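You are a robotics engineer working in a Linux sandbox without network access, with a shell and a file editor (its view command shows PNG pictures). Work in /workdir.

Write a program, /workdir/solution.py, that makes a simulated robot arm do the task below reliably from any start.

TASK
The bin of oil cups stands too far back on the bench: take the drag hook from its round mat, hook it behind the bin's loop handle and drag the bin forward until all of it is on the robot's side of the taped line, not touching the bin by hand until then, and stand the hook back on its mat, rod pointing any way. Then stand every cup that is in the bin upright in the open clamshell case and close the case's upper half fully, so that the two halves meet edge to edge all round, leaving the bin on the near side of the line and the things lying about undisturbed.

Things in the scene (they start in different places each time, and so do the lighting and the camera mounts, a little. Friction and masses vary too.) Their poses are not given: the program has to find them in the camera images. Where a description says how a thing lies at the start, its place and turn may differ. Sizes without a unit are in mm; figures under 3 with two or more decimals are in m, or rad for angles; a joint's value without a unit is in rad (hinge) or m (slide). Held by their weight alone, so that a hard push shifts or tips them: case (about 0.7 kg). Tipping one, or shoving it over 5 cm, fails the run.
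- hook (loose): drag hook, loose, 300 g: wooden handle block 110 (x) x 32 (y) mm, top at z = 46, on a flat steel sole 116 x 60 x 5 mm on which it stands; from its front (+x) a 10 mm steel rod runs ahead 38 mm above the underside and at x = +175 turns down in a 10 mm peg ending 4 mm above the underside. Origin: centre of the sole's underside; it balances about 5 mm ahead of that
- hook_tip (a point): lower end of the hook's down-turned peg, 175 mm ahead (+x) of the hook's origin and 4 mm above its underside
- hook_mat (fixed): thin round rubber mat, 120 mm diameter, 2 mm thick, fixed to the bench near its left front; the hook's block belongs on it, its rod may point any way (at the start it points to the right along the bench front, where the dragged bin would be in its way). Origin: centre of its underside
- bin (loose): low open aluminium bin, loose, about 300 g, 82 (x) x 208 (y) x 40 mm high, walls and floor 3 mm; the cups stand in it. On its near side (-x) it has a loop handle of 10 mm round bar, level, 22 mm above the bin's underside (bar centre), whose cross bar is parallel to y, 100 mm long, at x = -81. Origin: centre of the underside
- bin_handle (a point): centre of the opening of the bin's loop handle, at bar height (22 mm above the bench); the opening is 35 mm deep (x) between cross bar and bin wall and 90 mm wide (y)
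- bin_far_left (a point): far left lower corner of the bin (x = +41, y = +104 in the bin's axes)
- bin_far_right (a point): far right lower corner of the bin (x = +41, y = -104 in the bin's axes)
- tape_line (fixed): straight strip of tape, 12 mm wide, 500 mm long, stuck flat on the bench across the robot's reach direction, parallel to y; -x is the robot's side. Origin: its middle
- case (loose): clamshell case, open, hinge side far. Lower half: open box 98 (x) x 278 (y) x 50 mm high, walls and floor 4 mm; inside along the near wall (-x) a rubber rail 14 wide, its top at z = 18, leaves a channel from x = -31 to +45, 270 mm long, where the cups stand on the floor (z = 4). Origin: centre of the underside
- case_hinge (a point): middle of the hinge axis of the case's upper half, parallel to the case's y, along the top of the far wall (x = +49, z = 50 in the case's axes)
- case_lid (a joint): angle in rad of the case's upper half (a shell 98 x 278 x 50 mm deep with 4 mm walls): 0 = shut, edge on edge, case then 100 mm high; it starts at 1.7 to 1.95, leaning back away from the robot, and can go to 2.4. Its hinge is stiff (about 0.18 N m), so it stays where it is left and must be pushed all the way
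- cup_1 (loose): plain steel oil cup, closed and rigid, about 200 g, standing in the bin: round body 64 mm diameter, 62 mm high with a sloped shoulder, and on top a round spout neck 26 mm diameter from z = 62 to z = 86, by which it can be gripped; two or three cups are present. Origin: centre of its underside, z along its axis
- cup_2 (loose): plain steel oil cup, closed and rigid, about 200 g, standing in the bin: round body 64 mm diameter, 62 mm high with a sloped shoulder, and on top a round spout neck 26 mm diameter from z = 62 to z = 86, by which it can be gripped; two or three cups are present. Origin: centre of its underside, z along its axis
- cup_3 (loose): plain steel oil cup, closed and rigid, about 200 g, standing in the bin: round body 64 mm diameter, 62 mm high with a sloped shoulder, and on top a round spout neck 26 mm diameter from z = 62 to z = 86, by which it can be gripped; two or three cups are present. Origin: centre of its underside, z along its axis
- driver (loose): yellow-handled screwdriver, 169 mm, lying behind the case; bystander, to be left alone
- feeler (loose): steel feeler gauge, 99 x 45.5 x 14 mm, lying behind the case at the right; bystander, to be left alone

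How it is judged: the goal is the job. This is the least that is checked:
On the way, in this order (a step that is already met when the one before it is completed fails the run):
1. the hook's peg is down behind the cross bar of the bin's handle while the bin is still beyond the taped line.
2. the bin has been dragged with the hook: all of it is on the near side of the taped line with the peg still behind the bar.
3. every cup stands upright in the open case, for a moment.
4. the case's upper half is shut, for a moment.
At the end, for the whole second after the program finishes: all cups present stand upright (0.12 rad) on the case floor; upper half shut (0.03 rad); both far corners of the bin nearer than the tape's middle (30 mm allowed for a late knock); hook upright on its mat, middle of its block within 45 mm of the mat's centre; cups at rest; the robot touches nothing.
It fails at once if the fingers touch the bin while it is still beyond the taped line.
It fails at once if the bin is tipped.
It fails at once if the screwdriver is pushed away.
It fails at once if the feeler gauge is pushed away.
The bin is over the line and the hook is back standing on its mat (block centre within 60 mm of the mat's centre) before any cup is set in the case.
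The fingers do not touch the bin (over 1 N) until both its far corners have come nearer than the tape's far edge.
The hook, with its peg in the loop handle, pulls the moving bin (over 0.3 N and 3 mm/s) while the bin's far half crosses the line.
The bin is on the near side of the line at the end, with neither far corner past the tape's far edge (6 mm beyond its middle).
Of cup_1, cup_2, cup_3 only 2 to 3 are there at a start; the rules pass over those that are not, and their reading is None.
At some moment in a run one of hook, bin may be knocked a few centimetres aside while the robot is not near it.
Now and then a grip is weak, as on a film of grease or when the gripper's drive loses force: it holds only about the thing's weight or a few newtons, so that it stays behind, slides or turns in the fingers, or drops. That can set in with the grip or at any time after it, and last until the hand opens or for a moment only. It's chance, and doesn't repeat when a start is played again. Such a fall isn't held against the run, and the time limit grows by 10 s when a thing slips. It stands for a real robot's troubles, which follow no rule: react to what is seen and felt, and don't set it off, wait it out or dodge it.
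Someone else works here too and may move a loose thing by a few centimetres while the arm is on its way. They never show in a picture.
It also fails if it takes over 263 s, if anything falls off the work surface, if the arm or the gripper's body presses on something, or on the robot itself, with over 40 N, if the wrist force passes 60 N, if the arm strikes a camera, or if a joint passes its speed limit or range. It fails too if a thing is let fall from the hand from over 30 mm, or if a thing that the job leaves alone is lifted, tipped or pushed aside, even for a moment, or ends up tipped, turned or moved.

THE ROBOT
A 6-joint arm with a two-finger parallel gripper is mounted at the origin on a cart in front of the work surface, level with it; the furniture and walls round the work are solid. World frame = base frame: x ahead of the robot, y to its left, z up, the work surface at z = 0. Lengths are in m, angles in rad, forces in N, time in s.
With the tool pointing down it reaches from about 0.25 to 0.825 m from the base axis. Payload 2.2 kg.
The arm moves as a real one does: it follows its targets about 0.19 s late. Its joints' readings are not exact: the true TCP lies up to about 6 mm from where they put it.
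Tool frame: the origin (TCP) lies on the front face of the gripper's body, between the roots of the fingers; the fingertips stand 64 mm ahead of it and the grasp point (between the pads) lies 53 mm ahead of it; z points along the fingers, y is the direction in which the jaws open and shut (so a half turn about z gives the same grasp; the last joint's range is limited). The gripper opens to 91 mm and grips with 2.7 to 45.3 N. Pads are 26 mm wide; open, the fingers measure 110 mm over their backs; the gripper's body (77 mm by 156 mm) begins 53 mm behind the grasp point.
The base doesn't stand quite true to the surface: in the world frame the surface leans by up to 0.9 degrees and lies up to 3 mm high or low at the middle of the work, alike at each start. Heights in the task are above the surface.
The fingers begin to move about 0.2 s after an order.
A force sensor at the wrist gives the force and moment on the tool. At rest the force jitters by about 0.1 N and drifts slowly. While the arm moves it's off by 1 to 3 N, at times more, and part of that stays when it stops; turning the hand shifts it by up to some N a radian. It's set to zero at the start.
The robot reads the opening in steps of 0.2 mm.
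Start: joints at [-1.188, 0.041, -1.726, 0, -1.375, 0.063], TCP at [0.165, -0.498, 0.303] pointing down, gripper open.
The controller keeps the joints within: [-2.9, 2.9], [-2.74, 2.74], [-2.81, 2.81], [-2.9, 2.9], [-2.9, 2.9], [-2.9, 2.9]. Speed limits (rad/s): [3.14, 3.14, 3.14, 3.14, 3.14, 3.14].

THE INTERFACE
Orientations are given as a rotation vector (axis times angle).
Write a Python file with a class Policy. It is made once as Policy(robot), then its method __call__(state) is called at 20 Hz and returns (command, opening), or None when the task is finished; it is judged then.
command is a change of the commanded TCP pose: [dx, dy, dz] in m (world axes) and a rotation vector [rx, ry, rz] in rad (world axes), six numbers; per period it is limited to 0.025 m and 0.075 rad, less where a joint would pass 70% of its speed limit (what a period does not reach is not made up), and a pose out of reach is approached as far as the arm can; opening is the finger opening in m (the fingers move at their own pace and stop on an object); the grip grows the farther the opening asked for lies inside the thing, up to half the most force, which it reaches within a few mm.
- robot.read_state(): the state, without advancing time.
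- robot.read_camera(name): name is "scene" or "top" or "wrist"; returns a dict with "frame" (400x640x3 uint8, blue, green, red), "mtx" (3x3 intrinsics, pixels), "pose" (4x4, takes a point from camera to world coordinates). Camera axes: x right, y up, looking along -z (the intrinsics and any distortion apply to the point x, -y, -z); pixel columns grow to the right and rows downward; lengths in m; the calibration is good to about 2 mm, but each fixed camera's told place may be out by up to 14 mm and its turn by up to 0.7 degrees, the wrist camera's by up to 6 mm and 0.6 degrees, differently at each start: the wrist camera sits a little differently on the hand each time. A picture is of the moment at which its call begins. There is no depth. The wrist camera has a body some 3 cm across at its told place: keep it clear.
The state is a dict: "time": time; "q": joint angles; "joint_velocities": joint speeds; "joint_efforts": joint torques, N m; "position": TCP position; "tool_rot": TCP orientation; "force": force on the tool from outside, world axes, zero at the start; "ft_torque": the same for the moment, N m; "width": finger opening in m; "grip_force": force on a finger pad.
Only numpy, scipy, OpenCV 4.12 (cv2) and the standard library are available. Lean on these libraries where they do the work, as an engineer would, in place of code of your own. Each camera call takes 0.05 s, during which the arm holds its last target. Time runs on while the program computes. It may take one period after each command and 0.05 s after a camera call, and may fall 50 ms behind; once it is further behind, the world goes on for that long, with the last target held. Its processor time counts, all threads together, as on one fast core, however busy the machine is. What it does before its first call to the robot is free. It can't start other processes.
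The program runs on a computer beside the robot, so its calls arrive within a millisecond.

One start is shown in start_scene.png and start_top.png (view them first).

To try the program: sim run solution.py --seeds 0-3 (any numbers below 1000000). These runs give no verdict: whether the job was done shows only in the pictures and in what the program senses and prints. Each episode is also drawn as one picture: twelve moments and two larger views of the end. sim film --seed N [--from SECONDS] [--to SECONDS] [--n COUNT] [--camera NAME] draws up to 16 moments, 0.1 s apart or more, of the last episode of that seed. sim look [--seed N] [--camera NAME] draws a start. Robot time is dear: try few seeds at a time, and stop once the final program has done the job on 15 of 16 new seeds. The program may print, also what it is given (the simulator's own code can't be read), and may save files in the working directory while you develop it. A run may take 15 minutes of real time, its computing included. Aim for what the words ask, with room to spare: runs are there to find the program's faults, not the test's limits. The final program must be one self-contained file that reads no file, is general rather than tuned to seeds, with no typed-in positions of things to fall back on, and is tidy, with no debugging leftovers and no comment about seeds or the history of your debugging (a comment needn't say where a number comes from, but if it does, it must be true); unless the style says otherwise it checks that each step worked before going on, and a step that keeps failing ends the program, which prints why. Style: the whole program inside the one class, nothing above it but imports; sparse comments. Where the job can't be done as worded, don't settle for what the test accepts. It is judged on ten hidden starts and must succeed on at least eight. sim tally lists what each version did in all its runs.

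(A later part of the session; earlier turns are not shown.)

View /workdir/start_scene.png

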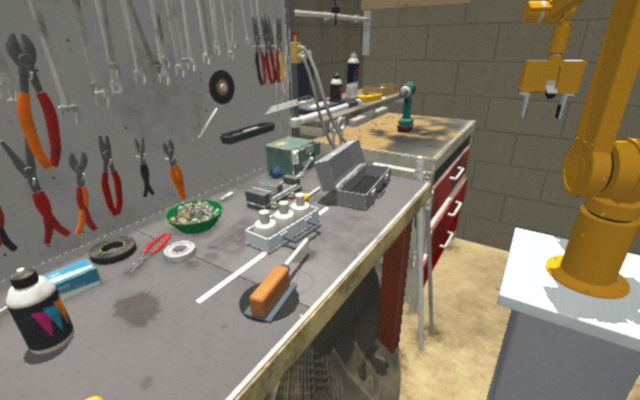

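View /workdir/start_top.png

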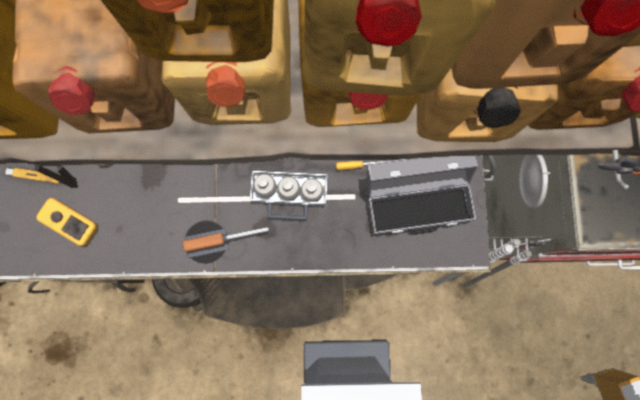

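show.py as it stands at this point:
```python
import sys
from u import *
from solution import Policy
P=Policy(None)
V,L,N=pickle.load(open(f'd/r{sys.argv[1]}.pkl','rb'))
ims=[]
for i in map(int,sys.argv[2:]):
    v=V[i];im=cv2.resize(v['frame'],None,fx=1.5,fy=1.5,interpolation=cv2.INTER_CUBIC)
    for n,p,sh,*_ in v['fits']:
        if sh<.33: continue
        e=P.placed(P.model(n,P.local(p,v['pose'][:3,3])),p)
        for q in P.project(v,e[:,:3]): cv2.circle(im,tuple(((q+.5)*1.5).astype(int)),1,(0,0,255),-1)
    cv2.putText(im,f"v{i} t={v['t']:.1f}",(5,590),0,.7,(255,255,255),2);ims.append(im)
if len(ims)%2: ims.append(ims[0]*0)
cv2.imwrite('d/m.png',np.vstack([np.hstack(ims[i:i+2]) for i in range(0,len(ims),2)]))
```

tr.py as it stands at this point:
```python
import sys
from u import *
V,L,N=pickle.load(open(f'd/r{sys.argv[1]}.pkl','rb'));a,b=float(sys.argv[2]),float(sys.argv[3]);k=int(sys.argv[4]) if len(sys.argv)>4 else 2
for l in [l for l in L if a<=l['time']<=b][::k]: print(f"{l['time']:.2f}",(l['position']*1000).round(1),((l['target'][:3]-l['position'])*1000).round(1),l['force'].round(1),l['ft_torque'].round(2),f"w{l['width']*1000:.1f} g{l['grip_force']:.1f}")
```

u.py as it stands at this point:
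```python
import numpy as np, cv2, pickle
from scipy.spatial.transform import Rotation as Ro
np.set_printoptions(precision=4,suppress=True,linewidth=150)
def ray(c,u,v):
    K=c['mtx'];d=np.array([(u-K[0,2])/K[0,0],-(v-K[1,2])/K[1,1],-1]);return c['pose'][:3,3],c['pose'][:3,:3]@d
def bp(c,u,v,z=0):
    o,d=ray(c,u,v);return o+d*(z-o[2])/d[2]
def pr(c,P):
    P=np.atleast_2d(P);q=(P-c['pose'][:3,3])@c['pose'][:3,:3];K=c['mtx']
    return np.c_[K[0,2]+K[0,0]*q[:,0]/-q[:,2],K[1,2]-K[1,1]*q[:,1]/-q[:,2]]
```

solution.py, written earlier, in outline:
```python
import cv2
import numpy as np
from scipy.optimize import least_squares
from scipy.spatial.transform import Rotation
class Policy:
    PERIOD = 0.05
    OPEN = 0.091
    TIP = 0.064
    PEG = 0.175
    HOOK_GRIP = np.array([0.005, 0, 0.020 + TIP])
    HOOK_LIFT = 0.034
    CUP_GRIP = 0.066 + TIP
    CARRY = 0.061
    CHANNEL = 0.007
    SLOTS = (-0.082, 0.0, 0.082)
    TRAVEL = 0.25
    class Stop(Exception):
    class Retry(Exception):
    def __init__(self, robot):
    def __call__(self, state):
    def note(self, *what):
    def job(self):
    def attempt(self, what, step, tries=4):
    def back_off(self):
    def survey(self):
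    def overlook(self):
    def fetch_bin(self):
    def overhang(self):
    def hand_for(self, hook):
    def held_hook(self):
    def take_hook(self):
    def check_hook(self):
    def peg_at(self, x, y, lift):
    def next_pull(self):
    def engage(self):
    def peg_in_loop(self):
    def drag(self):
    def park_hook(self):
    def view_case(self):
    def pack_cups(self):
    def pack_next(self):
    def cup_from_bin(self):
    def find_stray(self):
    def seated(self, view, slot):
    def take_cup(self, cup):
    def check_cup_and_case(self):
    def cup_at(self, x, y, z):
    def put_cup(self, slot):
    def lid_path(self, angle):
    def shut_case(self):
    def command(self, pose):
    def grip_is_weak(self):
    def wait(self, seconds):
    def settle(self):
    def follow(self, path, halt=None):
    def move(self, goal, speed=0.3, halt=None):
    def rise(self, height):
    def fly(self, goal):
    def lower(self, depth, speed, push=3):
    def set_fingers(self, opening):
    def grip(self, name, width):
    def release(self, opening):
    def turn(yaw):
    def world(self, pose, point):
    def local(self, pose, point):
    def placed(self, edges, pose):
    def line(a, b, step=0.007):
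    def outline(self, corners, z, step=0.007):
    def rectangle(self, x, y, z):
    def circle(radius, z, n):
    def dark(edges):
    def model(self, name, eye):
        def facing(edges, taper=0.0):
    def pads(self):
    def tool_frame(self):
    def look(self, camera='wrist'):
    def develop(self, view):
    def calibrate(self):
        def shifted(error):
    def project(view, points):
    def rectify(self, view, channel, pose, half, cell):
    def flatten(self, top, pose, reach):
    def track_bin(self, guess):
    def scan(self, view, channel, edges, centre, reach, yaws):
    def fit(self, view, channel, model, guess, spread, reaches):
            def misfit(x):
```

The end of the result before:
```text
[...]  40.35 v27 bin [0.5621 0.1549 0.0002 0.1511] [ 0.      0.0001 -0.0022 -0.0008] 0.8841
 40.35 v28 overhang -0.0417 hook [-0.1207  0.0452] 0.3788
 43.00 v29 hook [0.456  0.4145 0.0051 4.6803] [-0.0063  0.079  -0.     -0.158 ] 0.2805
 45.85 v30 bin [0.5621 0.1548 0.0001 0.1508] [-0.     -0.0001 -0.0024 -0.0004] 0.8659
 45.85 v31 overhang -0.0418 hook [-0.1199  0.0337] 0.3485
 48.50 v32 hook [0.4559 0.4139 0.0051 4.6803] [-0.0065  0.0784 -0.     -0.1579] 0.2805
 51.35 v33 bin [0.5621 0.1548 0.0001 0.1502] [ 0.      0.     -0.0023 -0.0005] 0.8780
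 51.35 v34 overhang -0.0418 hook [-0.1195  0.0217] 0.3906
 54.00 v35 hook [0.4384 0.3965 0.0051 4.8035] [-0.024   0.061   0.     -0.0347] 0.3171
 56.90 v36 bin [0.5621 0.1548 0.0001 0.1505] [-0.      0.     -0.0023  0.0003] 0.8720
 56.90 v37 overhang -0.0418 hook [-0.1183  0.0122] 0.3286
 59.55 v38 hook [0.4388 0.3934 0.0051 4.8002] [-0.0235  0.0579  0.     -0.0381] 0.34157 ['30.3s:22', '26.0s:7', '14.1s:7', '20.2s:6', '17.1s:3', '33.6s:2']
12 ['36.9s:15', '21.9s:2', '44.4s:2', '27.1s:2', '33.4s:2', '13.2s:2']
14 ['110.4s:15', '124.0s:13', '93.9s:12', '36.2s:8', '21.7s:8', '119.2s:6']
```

```bash
cd /workdir; python3 show.py 7 19 21 23 25; cp d/m.png d/m0.png; cat d/r12.txt; head -60 d/r14.txt; python3 show.py 12 4 8 11 12 21 22
```

View /workdir/d/m0.png

View /workdir/d/m.png

View /workdir/pics/film_30_7.png

```text
  0.10 v0 mount [-0.0026  0.0012  0.0018 -0.0042] 0.9756
  0.10 v1 case [ 0.5347 -0.0315 -0.     -0.0858] [-0.0453 -0.0315 -0.     -0.0858] 0.9186
  0.10 v1 hook [ 0.4551 -0.0307 -0.      1.5882] [-0.1249 -0.0307 -0.      1.5882] 0.7805
  0.10 v1 mat [ 0.5301 -0.0437 -0.      1.5882] [ 0.0749 -0.0131 -0.     -0.    ] 0.5571
  4.12 v2 case [ 0.5383 -0.0367  0.0001 -0.064 ] [ 0.0035 -0.0053  0.0001  0.0218] 0.9244
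  5.47 v3 bin [0.7113 0.1905 0.004  0.0371] [0.0513 0.1808 0.004  0.0371] 0.8720
  5.47 v3 cup shares [0.1875 0.2969 0.7188 0.5938 0.6615]
  7.43 v4 mat [ 0.517  -0.0026 -0.0044  1.5882] [-0.0131  0.0411 -0.0044 -0.    ] 0.4194
  7.53 v5 case [ 0.5347 -0.0314 -0.     -0.0853] [-0.0453 -0.0314 -0.     -0.0853] 0.9070
  7.53 v5 hook [ 0.4551 -0.0307 -0.      1.588 ] [-0.1249 -0.0307 -0.      1.588 ] 0.7927
  7.53 v5 mat [ 0.5253 -0.0298  0.      1.588 ] [0.0702 0.0008 0.     0.    ] 0.5429
 10.94 v6 case [ 0.5383 -0.0367  0.0001 -0.0637] [ 0.0036 -0.0053  0.0001  0.0216] 0.9302
 12.34 v7 bin [0.7113 0.1912 0.0038 0.0365] [0.0559 0.1745 0.0038 0.0365] 0.8598
 12.34 v7 cup shares [0.1692 0.3125 0.7302 0.4286 0.6667]
 14.30 v8 mat [ 0.5162 -0.0046 -0.0071  1.588 ] [-0.0091  0.0253 -0.0071  0.    ] 0.4706
 14.30 v8 tape [0.6489 0.2731 0.0038 0.0128] [-0.0324  0.0819  0.      0.0128] 0.9452
 15.05 v9 bin [ 0.7122  0.1997 -0.0012  0.0355] [ 0.0009  0.0085 -0.005  -0.001 ] 0.9207
 15.05 v10 overhang 0.1057 hook [-0.0471 -0.0955] 0.5691
 17.45 v11 hook [ 0.4721 -0.1484 -0.0051  1.5848] [ 0.0029 -0.0483 -0.      0.0451] 0.4125
 20.25 v12 bin [ 0.7121  0.1999 -0.001   0.0358] [-0.0001  0.0002 -0.0048  0.0002] 0.9146
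 20.25 v13 overhang 0.1057 hook [-0.0336 -0.1618] 0.3659
 22.65 v14 hook [ 0.4721 -0.148  -0.0051  1.5844] [ 0.003  -0.0479  0.      0.0447] 0.4000
 25.45 v15 bin [0.7118 0.2021 0.0012 0.036 ] [-0.0003  0.0022 -0.0025  0.0002] 0.8354
 25.45 v16 overhang 0.1054 hook [-0.0341 -0.1616] 0.3862
 27.85 v17 hook [ 0.4721 -0.1486 -0.0051  1.5836] [ 0.003  -0.0485 -0.      0.0439] 0.4125
 30.60 v18 bin [0.7115 0.2041 0.0033 0.035 ] [-0.0003  0.002  -0.0005 -0.0009] 0.8232
 30.60 v19 overhang 0.1050 hook [-0.0464 -0.0799] 0.4675
 33.07 v20 hook [ 0.4722 -0.1483 -0.0051  1.5852] [ 0.003  -0.0482  0.      0.0455] 0.4250
 34.27 v21 hook [ 0.4684 -0.1357 -0.0052  1.5935] [-0.0037  0.0126 -0.      0.0084] 0.4878
 34.97 v22 hook [ 0.4698 -0.1257 -0.0052  1.5039] [ 0.0013  0.01   -0.     -0.0896] 0.4268
 35.72 v23 hook [ 0.4472 -0.1296 -0.0051  1.5832] [-0.0226 -0.004   0.      0.0793] 0.5691
 40.32 v24 bin [0.7115 0.2043 0.0034 0.0351] [-0.      0.0001 -0.0004  0.0001] 0.8232
 40.32 v25 overhang 0.1050 hook [-0.0448 -0.0674] 0.4268
 42.77 v26 hook [ 0.4696 -0.138  -0.0051  1.5771] [ 0.0224 -0.0084  0.     -0.006 ] 0.4118
 45.67 v27 bin [0.7115 0.2042 0.0032 0.0351] [ 0.     -0.0001 -0.0005 -0.    ] 0.8171
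 45.67 v28 overhang 0.1050 hook [-0.039  -0.0945] 0.3862
 48.17 v29 hook [ 0.4696 -0.1393 -0.0051  1.5765] [ 0.0224 -0.0096  0.     -0.0067] 0.4265
 49.37 v30 hook [ 0.4485 -0.1737 -0.0051  1.5645] [-0.0211 -0.0344 -0.     -0.012 ] 0.2679  0.10 v0 mount [ 0.0016 -0.0005 -0.0009 -0.0022] 0.9756
  0.10 v1 case [ 0.5259 -0.0935 -0.      0.0944] [-0.0541 -0.0935 -0.      0.0944] 0.7965
  0.10 v1 hook [ 0.5533  0.3467  0.     -2.0396] [-0.0267  0.3467  0.     -2.0396] 0.9024
  0.10 v1 mat [ 0.5494  0.351  -0.     -2.0396] [-0.004   0.0042 -0.      0.    ] 0.7857
  4.09 v2 case [ 0.53   -0.1022 -0.0014  0.104 ] [ 0.0042 -0.0087 -0.0014  0.0096] 0.8547
  5.84 v3 bin [0.698  0.2231 0.0034 0.0047] [0.0186 0.0487 0.0034 0.0047] 0.8720
  5.84 v3 cup shares [0.2623 0.2407 0.918  0.4688 0.8889]
  7.55 v4 mat [ 0.5535  0.3434  0.0032 -2.0396] [ 0.0042 -0.0075  0.0032  0.    ] 0.7857
  7.55 v4 tape [0.6542 0.2625 0.0034 0.0122] [-0.0137  0.0393  0.      0.0122] 0.7603
  8.00 v5 bin [ 0.6986  0.2228 -0.0018  0.0022] [ 0.0006 -0.0003 -0.0052 -0.0025] 0.8415
  8.00 v6 overhang 0.0859 hook [ 0.0034 -0.0041] 0.9259
  9.95 v7 hook [ 0.5572  0.3386  0.0052 -2.0331] [ 0.0004 -0.0008  0.     -0.0053] 0.9844
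 11.10 v8 hook [ 0.5564  0.3368  0.0052 -2.0383] [-0.0009 -0.0018  0.     -0.0052] 0.9146
 13.80 v8 grip 0.0320 22.6140
 14.80 v9 hook in hand [-0.0019 -0.0002  0.    ] 0.0035 0.4514
 14.80 v10 track [0.6986 0.2228 0.0034 0.0022] [0. 0. 0. 0.] 0.8408
 16.25 v11 hook in hand [-0.0024 -0.0005  0.    ] 0.0018 0.4514
 16.25 v12 track [0.6986 0.2228 0.0034 0.0022] [0. 0. 0. 0.] 0.8669
 18.30 v13 hook in hand [-0.0024 -0.0002  0.    ] 0.0032 0.4861
 18.30 v13 drag [0.6986 0.2228 0.0034 0.0022] 0.0859 [-0.035 -0.035  0.   ] -0.0300 -0.0600 -0.0300
 20.60 v14 hook in hand [-0.0025 -0.002  -0.    ] -0.0414 0.2083
 26.20 v15 bin [0.6801 0.2084 0.0015 0.0396] [-0.0186 -0.0145 -0.0018  0.0375] 0.8537
 26.20 v16 overhang 0.0690 hook [ 0.0026 -0.0111] 0.8780
 29.00 v17 hook [0.5572 0.3316 0.0052 5.0256] [ 0.0011 -0.0007  0.     -0.0078] 1.0000
 30.10 v18 hook [0.5573 0.3298 0.0052 5.025 ] [ 0.0001 -0.0018 -0.     -0.0006] 0.9350
 32.80 v18 grip 0.0320 22.6479
 33.75 v19 hook in hand [-0.0008 -0.0007  0.    ] 0.0134 0.3819
 40.85 v20 bin [ 0.6787  0.2076 -0.0016  0.0314] [-0.0014 -0.0008 -0.0049 -0.0082] 0.9695
 40.85 v21 overhang 0.0668 hook [ 0.0029 -0.0092] 0.8902
 43.65 v22 hook [0.5576 0.3335 0.0052 5.0243] [ 0.0011 -0.0008  0.     -0.0069] 1.0000
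 44.75 v23 hook [0.5577 0.3318 0.0052 5.0231] [ 0.0001 -0.0017  0.     -0.0012] 0.9146
 47.45 v23 grip 0.0320 22.6474
 53.10 v24 bin [ 0.6787  0.2076 -0.0015  0.0311] [-0.      0.     -0.0049 -0.0003] 0.9756
 53.10 v25 overhang 0.0667 hook [ 0.0003 -0.0102] 0.8780
 55.96 v26 hook [0.5549 0.3325 0.0052 5.027 ] [ 0.0011 -0.0008  0.     -0.0066] 0.9844
 57.06 v27 hook [0.5544 0.333  0.0052 5.0249] [-0.0005  0.0005  0.     -0.0021] 0.7724
 59.71 v27 grip 0.0320 22.6465
 60.66 v28 hook in hand [-0.0011 -0.0009  0.    ] 0.0046 0.4167
 60.66 v29 track [0.6767 0.2076 0.0034 0.0111] [-0.002 -0.     0.    -0.02 ] 0.6459
 61.56 v30 hook in hand [-0.0024 -0.0011  0.    ] 0.0049 0.4514
 61.56 v31 track [0.6767 0.2076 0.0034 0.0111] [0. 0. 0. 0.] 0.6458
 63.61 v32 hook in hand [-0.0011 -0.0002  0.    ] 0.0024 0.4861
 63.61 v32 drag [0.6767 0.2076 0.0034 0.0111] 0.0629 [-0.035  -0.0342  0.    ] -0.0300 -0.0600 -0.0300
 65.91 v33 hook in hand [-0.0013 -0.0001  0.    ] 0.0017 0.4861
 65.91 v34 track [0.641  0.1854 0.0034 0.0511] [-0.0006  0.012   0.      0.04  ] 0.5583
 65.91 v34 drag [0.641  0.1854 0.0034 0.0511] 0.0309 [-0.035 -0.012  0.   ] -0.0136 -0.0731 -0.0391
 68.56 v35 hook in hand [-0.001   0.0001  0.    ] 0.0045 0.4861
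 68.56 v36 track [0.6079 0.1756 0.0034 0.0911] [0.0018 0.0022 0.     0.04  ] 0.4046
 68.56 v36 drag [0.6079 0.1756 0.0034 0.0911] 0.0016 [-0.0316  0.      0.    ] 0.0024 -0.0745 -0.0127
 70.81 v37 hook in hand [-0.0009  0.0002  0.    ] 0.0048 0.4861
 70.81 v38 track [0.5783 0.1737 0.0034 0.0511] [ 0.0021 -0.0019  0.     -0.04  ] 0.5537
 70.81 v38 drag [0.5783 0.1737 0.0034 0.0511] -0.0320 [-0.005  0.     0.   ] 0.0095 -0.0740 0.0015
 75.26 v39 hook in hand [-0.0009 -0.0005  0.    ] 0.0073 0.4861
 77.41 v39 parked [ 0.0003 -0.0004 -0.0303  0.    ] 0.0037
 80.01 v40 bin [ 0.5763  0.1733 -0.0016  0.051 ] [-0.002  -0.0005 -0.005  -0.0002] 0.9512
 80.01 v41 overhang -0.0340 hook [0.0022 0.0116] 0.8026
 81.51 v42 bin [0.5764 0.1737 0.0026 0.0464] [ 0.0001  0.0004 -0.0008 -0.0045] 0.9329
 81.51 v42 cup shares [0.1746 0.2419 0.8333 0.3226 0.8548]
 82.48 v43 cup [ 0.572   0.1708  0.0056 -0.    ] [-0.0002 -0.0002 -0.     -0.    ] 0.8065
 83.43 v44 cup [0.5715 0.1703 0.0056 0.    ] [-0.0005 -0.0005  0.      0.    ] 0.7500
```

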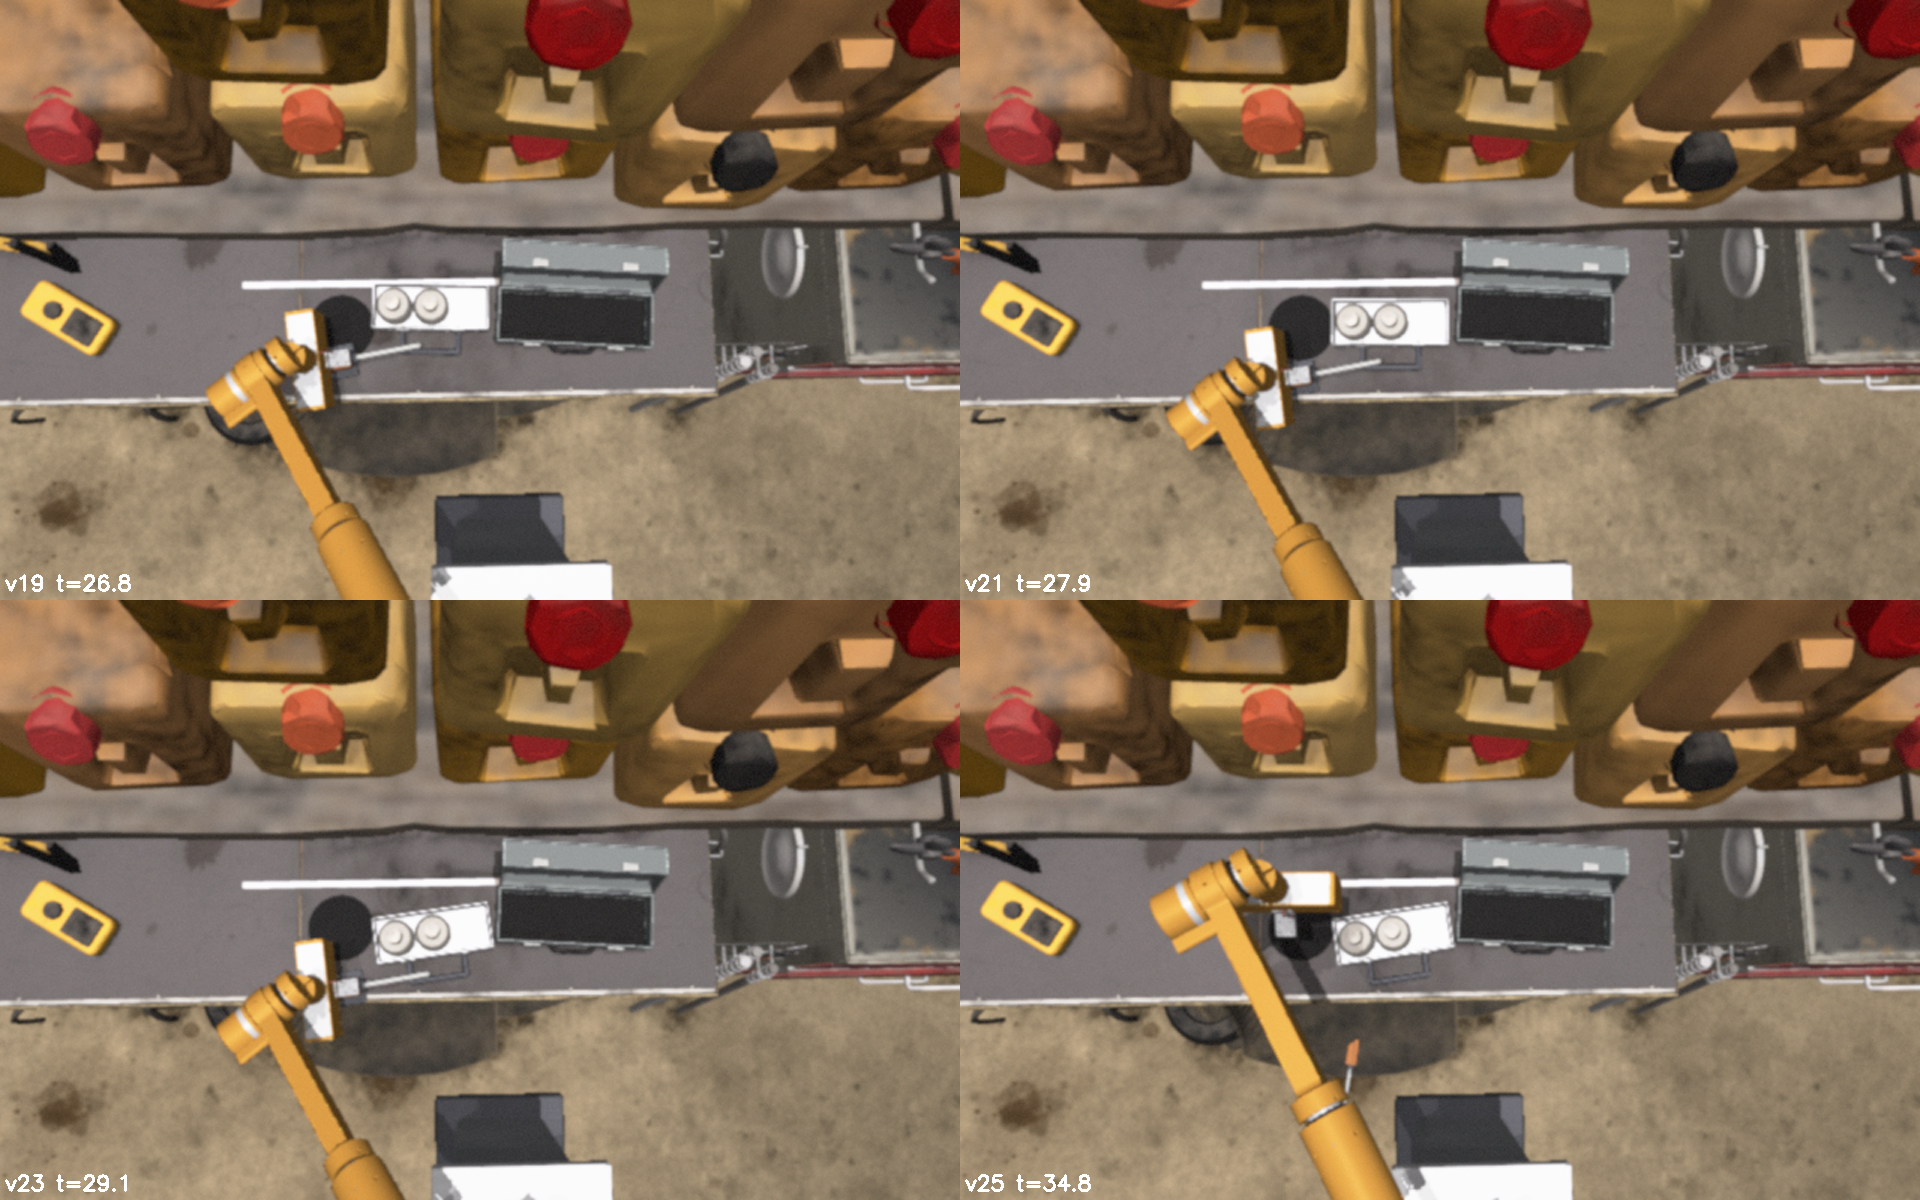

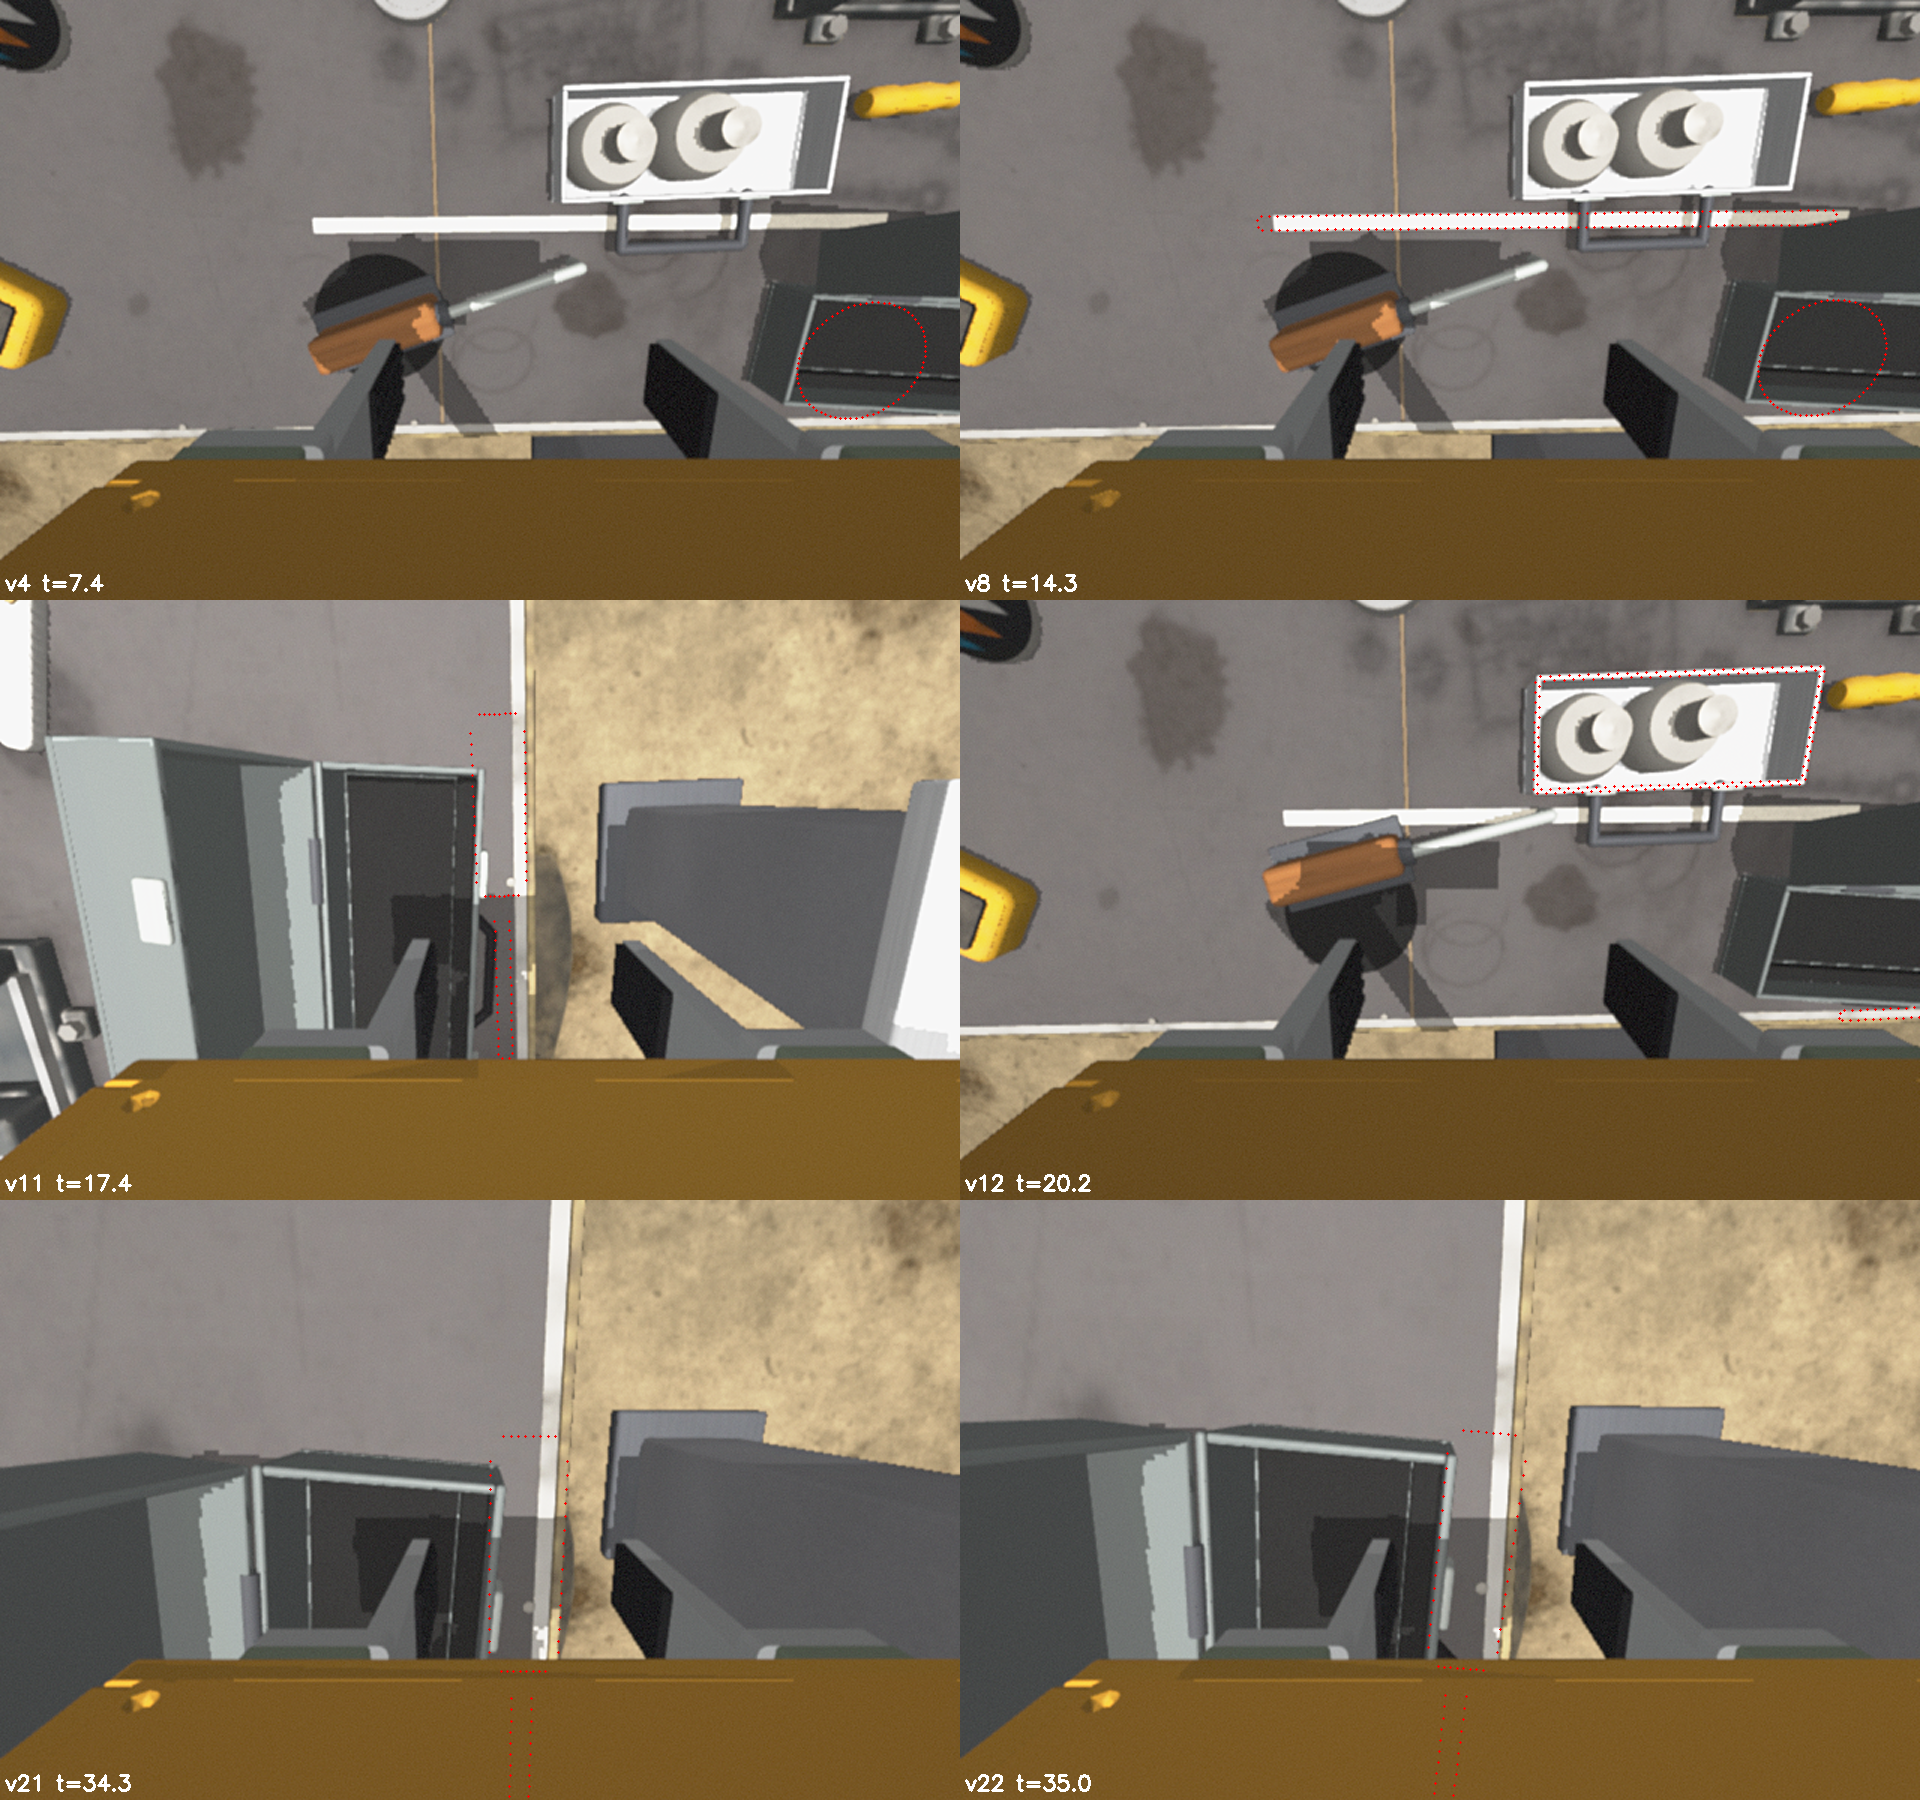

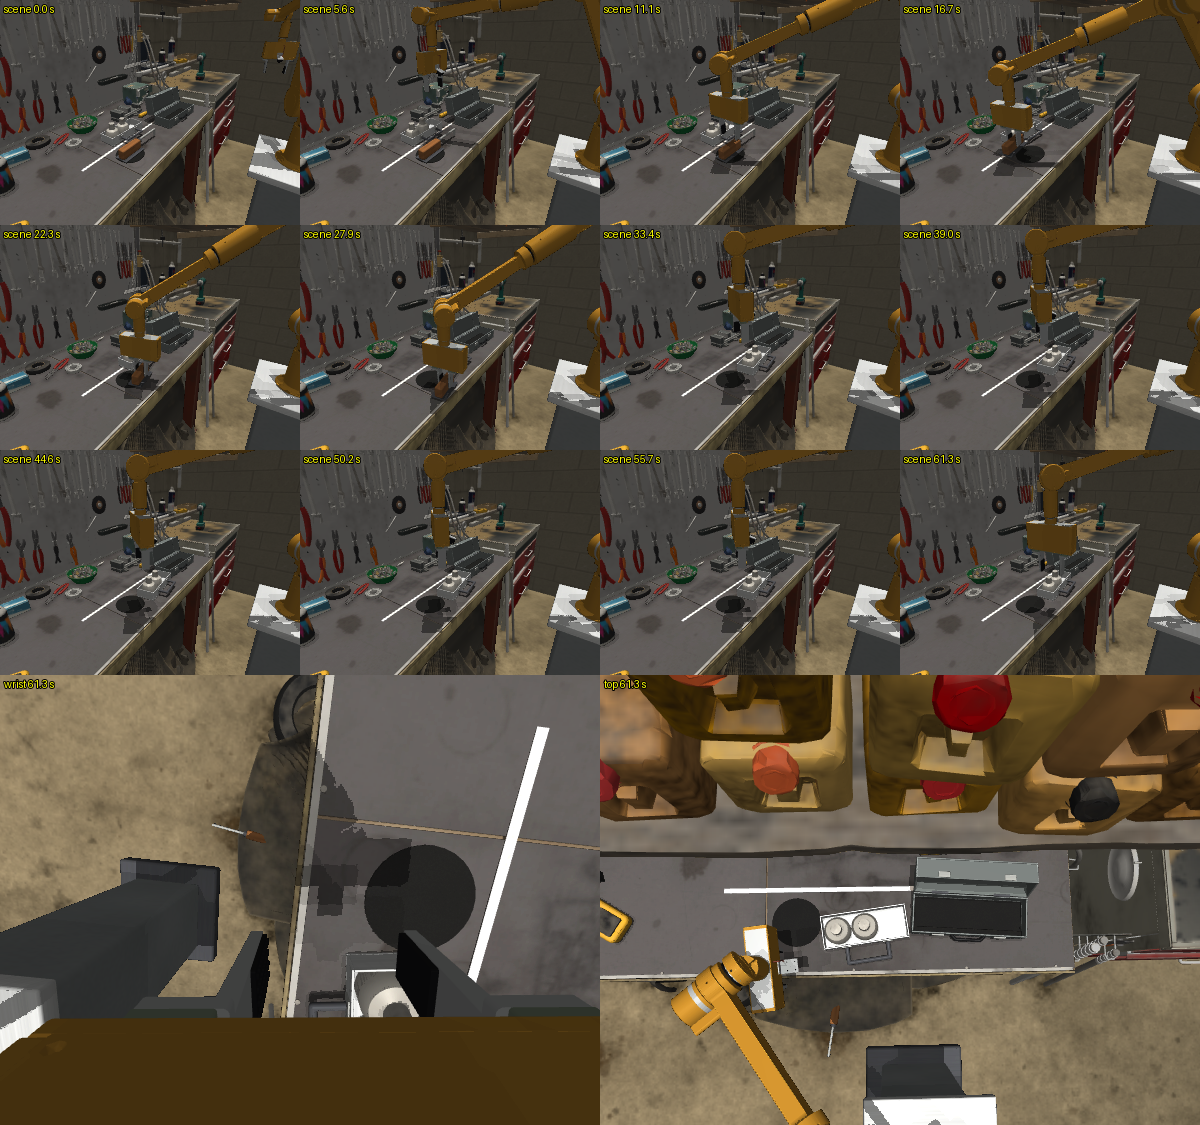

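```bash
cd /workdir; python3 tr.py 14 19.2 20.7 2;python3 tr.py 14 47.2 48.2 1; tail -32 d/r14.txt; python3 - <<'E'
from u import *
from solution import Policy
ims=[]
for s,ii in ((14,(9,14,19,39)),(7,(9,18,22,13)),(3,(10,19,23,21))):
    V,L,N=pickle.load(open(f'd/r{s}.pkl','rb'));row=[]
    for i in ii:
        f=V[i]['frame'][100:320,260:440];b,g,r=cv2.split(cv2.GaussianBlur(f.astype(np.float32),(0,0),1))
        c=(r-g)/(r+g+20);print(s,i,c[100:180,85:105].mean().round(3),c[212:,:].mean().round(3),c[:20].mean().round(3))
        row+=[f,cv2.cvtColor(np.uint8(np.clip(c*900,0,255)),8)]
    ims.append(np.hstack(row))
cv2.imwrite('d/m.png',cv2.resize(np.vstack(ims),None,fx=1.35,fy=1.35))
E
```

View /workdir/d/m.png

```text
19.20 [591.8 357.6  94.1] [-5.5 -4.5 -0.9] [ 2.3  1.3 -3.3] [ 0.33 -0.43  0.4 ] w32.0 g22.7
19.30 [590.1 356.4  94.5] [-6.6 -6.3 -1.3] [ 3.2  1.7 -3.1] [ 0.34 -0.56  0.51] w32.0 g22.7
19.40 [587.4 354.6  94.7] [-7.2 -7.7 -1.5] [ 3.3  2.  -2.8] [ 0.36 -0.63  0.57] w32.4 g22.8
19.50 [584.  352.3  94.5] [-7.3 -8.9 -1.3] [ 3.6  2.3 -3. ] [ 0.38 -0.66  0.61] w32.8 g22.8
19.60 [580.3 349.9  94.4] [-7.1 -9.9 -1.2] [ 3.6  2.5 -3.1] [ 0.4  -0.69  0.64] w33.2 g22.9
19.70 [576.9 346.7  94.4] [ -7.  -10.2  -1.2] [ 3.8  2.6 -3.4] [ 0.44 -0.71  0.67] w33.6 g23.0
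19.80 [573.8 342.6  94.3] [-7.1 -9.3 -1.1] [ 3.6  2.7 -3.1] [ 0.45 -0.74  0.7 ] w34.2 g23.1
19.90 [570.6 338.5  94.3] [-6.9 -8.2 -1.1] [ 3.7  3.3 -2.4] [ 0.53 -0.62  0.64] w34.2 g23.0
20.00 [567.4 334.8  94.1] [-6.2 -6.9 -0.9] [ 3.3  3.  -3.1] [ 0.54 -0.59  0.62] w34.2 g22.9
20.10 [564.6 331.5  94.1] [-5.4 -5.6 -0.9] [ 2.9  2.8 -2.8] [ 0.54 -0.59  0.63] w34.2 g22.9
20.20 [562.1 328.7  94.1] [-4.1 -4.1 -0.9] [ 3.2  2.9 -3. ] [ 0.52 -0.59  0.62] w34.2 g22.9
20.30 [560.1 326.6  94.1] [-2.6 -2.3 -0.9] [ 3.2  2.9 -3.2] [ 0.52 -0.59  0.62] w34.2 g22.9
20.40 [558.7 325.1  94.1] [-1.2 -0.9 -0.9] [ 3.1  2.7 -3. ] [ 0.52 -0.58  0.62] w34.2 g22.9
20.50 [558.  324.4  94.1] [-0.5 -0.2 -0.9] [ 3.1  2.9 -3. ] [ 0.52 -0.59  0.62] w34.2 g22.9
20.60 [557.8 324.1  94.1] [-0.3  0.1 -0.9] [ 3.2  2.8 -2.9] [ 0.53 -0.6   0.63] w34.2 g22.9
47.20 [559.4 326.7  90.2] [-0.2  0.3 -1. ] [ 0.   0.1 -0. ] [ 0.04  0.01 -0.  ] w48.6 g0.0
47.25 [559.4 326.7  90.1] [-0.2  0.3 -0.9] [0.1 0.1 0. ] [0.03 0.01 0.  ] w43.0 g0.0
47.30 [559.4 326.7  90.2] [-0.2  0.3 -1. ] [ 0.2  0.  -0. ] [ 0.03  0.01 -0.  ] w37.6 g0.0
47.35 [559.3 326.7  90.1] [-0.1  0.3 -1. ] [-4.7 -1.7  2.2] [-0.15  0.57  0.01] w32.0 g2.3
47.40 [559.3 326.8  90.1] [-0.1  0.3 -0.9] [-1.2 -0.5  1.4] [-0.05  0.2   0.  ] w32.0 g22.6
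47.45 [559.3 326.7  90.1] [-0.1  0.3 -0.3] [-1.1 -0.5  0.9] [-0.01  0.18  0.01] w32.0 g22.6
47.50 [559.3 326.7  90.1] [-0.1  0.3  1.3] [-1.5 -0.5  0.9] [-0.03  0.18  0.01] w32.0 g22.6
47.55 [559.3 326.8  90.1] [-0.1  0.3  3.7] [-1.  -0.4  0.9] [-0.02  0.15  0.03] w32.0 g16.9
47.60 [559.4 326.7  90.1] [-0.2  0.3  6.7] [-1.1 -0.5  0.8] [-0.02  0.15  0.04] w32.0 g16.0
47.65 [559.3 326.7  90.1] [-0.1  0.3 10.3] [-1.  -0.4  0.9] [-0.02  0.14  0.03] w32.0 g15.9
47.70 [559.4 326.7  90.2] [-0.2  0.3 14.1] [-0.9 -0.6  0.9] [-0.02  0.15  0.03] w32.0 g15.9
47.75 [559.2 326.7  90.3] [ 0.   0.3 17.8] [ 0.8  0.1 -1.9] [ 0.13 -0.2  -0.  ] w32.0 g15.9
47.80 [558.5 326.2  91.7] [ 0.8  0.8 20.3] [ 0.7  0.1 -1.9] [ 0.11 -0.17 -0.01] w32.0 g15.9
47.85 [557.7 325.6  94.2] [ 1.5  1.4 21.3] [ 0.6  0.4 -1.8] [ 0.11 -0.18 -0.01] w32.0 g15.9
47.90 [557.2 325.3  97.5] [ 2.   1.7 21. ] [ 1.4  0.4 -1.7] [ 0.15 -0.32  0.1 ] w32.0 g15.9
47.95 [556.7 325.  101.1] [ 2.5  2.1 19.9] [ 1.8  0.1 -1.4] [ 0.17 -0.38  0.16] w32.0 g15.9
48.00 [556.6 324.8 105.3] [ 2.6  2.2 17.3] [ 1.   0.4 -1.6] [ 0.11 -0.23  0.16] w32.0 g15.9
48.05 [556.7 325.  109.6] [ 2.6  2.  13.6] [-0.3 -0.1 -1.3] [0.02 0.06 0.1 ] w31.8 g15.9
48.10 [557.  325.2 113.5] [2.2 1.8 9.7] [-0.7 -0.2 -1.5] [-0.01  0.13  0.03] w31.6 g15.9
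48.15 [558.  325.8 117.3] [1.2 1.2 5.9] [ 0.5 -0.4  0.5] [ 0.02 -0.05  0.  ] w24.4 g0.0
48.20 [558.6 326.2 120.2] [0.6 0.8 2.9] [ 0.4 -0.1  0.8] [ 0.03 -0.01 -0.  ] w14.4 g0.0
 75.26 v39 hook in hand [-0.0009 -0.0005  0.    ] 0.0073 0.4861
 77.41 v39 parked [ 0.0003 -0.0004 -0.0303  0.    ] 0.0037
 80.01 v40 bin [ 0.5763  0.1733 -0.0016  0.051 ] [-0.002  -0.0005 -0.005  -0.0002] 0.9512
 80.01 v41 overhang -0.0340 hook [0.0022 0.0116] 0.8026
 81.51 v42 bin [0.5764 0.1737 0.0026 0.0464] [ 0.0001  0.0004 -0.0008 -0.0045] 0.9329
 81.51 v42 cup shares [0.1746 0.2419 0.8333 0.3226 0.8548]
 82.48 v43 cup [ 0.572   0.1708  0.0056 -0.    ] [-0.0002 -0.0002 -0.     -0.    ] 0.8065
 83.43 v44 cup [0.5715 0.1703 0.0056 0.    ] [-0.0005 -0.0005  0.      0.    ] 0.7500
 85.93 v44 grip 0.0244 22.5691
 88.03 v45 case [ 0.5314 -0.1027 -0.0004  0.1029] [ 0.0013 -0.0005  0.0009 -0.0012] 0.8043
 88.03 v45 cup in hand [-0.0005 -0.0004 -0.1313] [0.8285714285714286, 0.8285714285714286, 0.6111111111111112]
 90.53 v46 case [ 0.53   -0.1032  0.0007  0.0996] [-0.0014 -0.0005  0.0021 -0.0032] 0.7431
 90.53 v46 cup in hand [-0.0005 -0.0004 -0.1314] [0.8, 0.8, 0.6944444444444444]
 93.78 v46 cup down 0.0001
 96.38 v47 case [ 0.53   -0.1022 -0.0011  0.1027] [0.     0.001  0.0003 0.0031] 0.9186
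 96.38 v47 seated 0.0090 -0.0824 0.9524
 98.13 v48 bin [0.5763 0.1737 0.0025 0.047 ] [-0.0001 -0.     -0.      0.0005] 0.9817
 98.13 v48 cup shares [0.1875 0.127  0.2833 0.25   0.9032]
 99.25 v49 cup [0.5688 0.24   0.0055 0.    ] [-0.0001 -0.0005  0.      0.    ] 0.8387
100.15 v50 cup [0.5683 0.2394 0.0055 0.    ] [-0.0005 -0.0006  0.      0.    ] 0.7333
102.65 v50 grip 0.0244 22.6412
105.10 v51 case [ 0.5314 -0.1026 -0.0003  0.1032] [ 0.0014 -0.0004  0.0008  0.0006] 0.8043
105.10 v51 cup in hand [-0.0005 -0.0004 -0.1309] [0.7941176470588235, 0.7941176470588235, 0.5833333333333334]
107.05 v52 case [ 0.5302 -0.1024 -0.0004  0.1015] [-0.0012  0.0002  0.0007 -0.0017] 0.8214
107.05 v52 cup in hand [-0.0004 -0.0005 -0.1309] [0.8055555555555556, 0.8055555555555556, 0.8]
110.30 v52 cup down 0.0003
112.75 v53 case [ 0.5302 -0.1022 -0.0012  0.1027] [-0.      0.0002 -0.0001  0.0012] 0.8953
112.75 v53 seated 0.0088 -0.0824 0.9048
112.75 v53 seated 0.0087 0.0006 0.7869
123.85 v54 gap 0.0015 True
126.75 v55 bin [ 0.5759  0.1734 -0.0014  0.0564] [-0.0004 -0.0002 -0.004   0.0095] 0.8841
126.75 v56 overhang -0.0339 hook [0.0022 0.0116] 0.828914 9 0.169 0.117 0.034
14 14 0.171 0.118 0.04
14 19 0.169 0.118 0.039
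14 39 0.17 0.117 0.033
7 9 0.168 0.143 0.041
7 18 0.168 0.14 0.023
7 22 0.168 0.14 0.034
7 13 0.169 0.14 0.021
3 10 0.153 0.141 0.025
3 19 0.155 0.143 0.011
3 23 0.155 0.141 0.026
3 21 0.155 0.143 0.014
```

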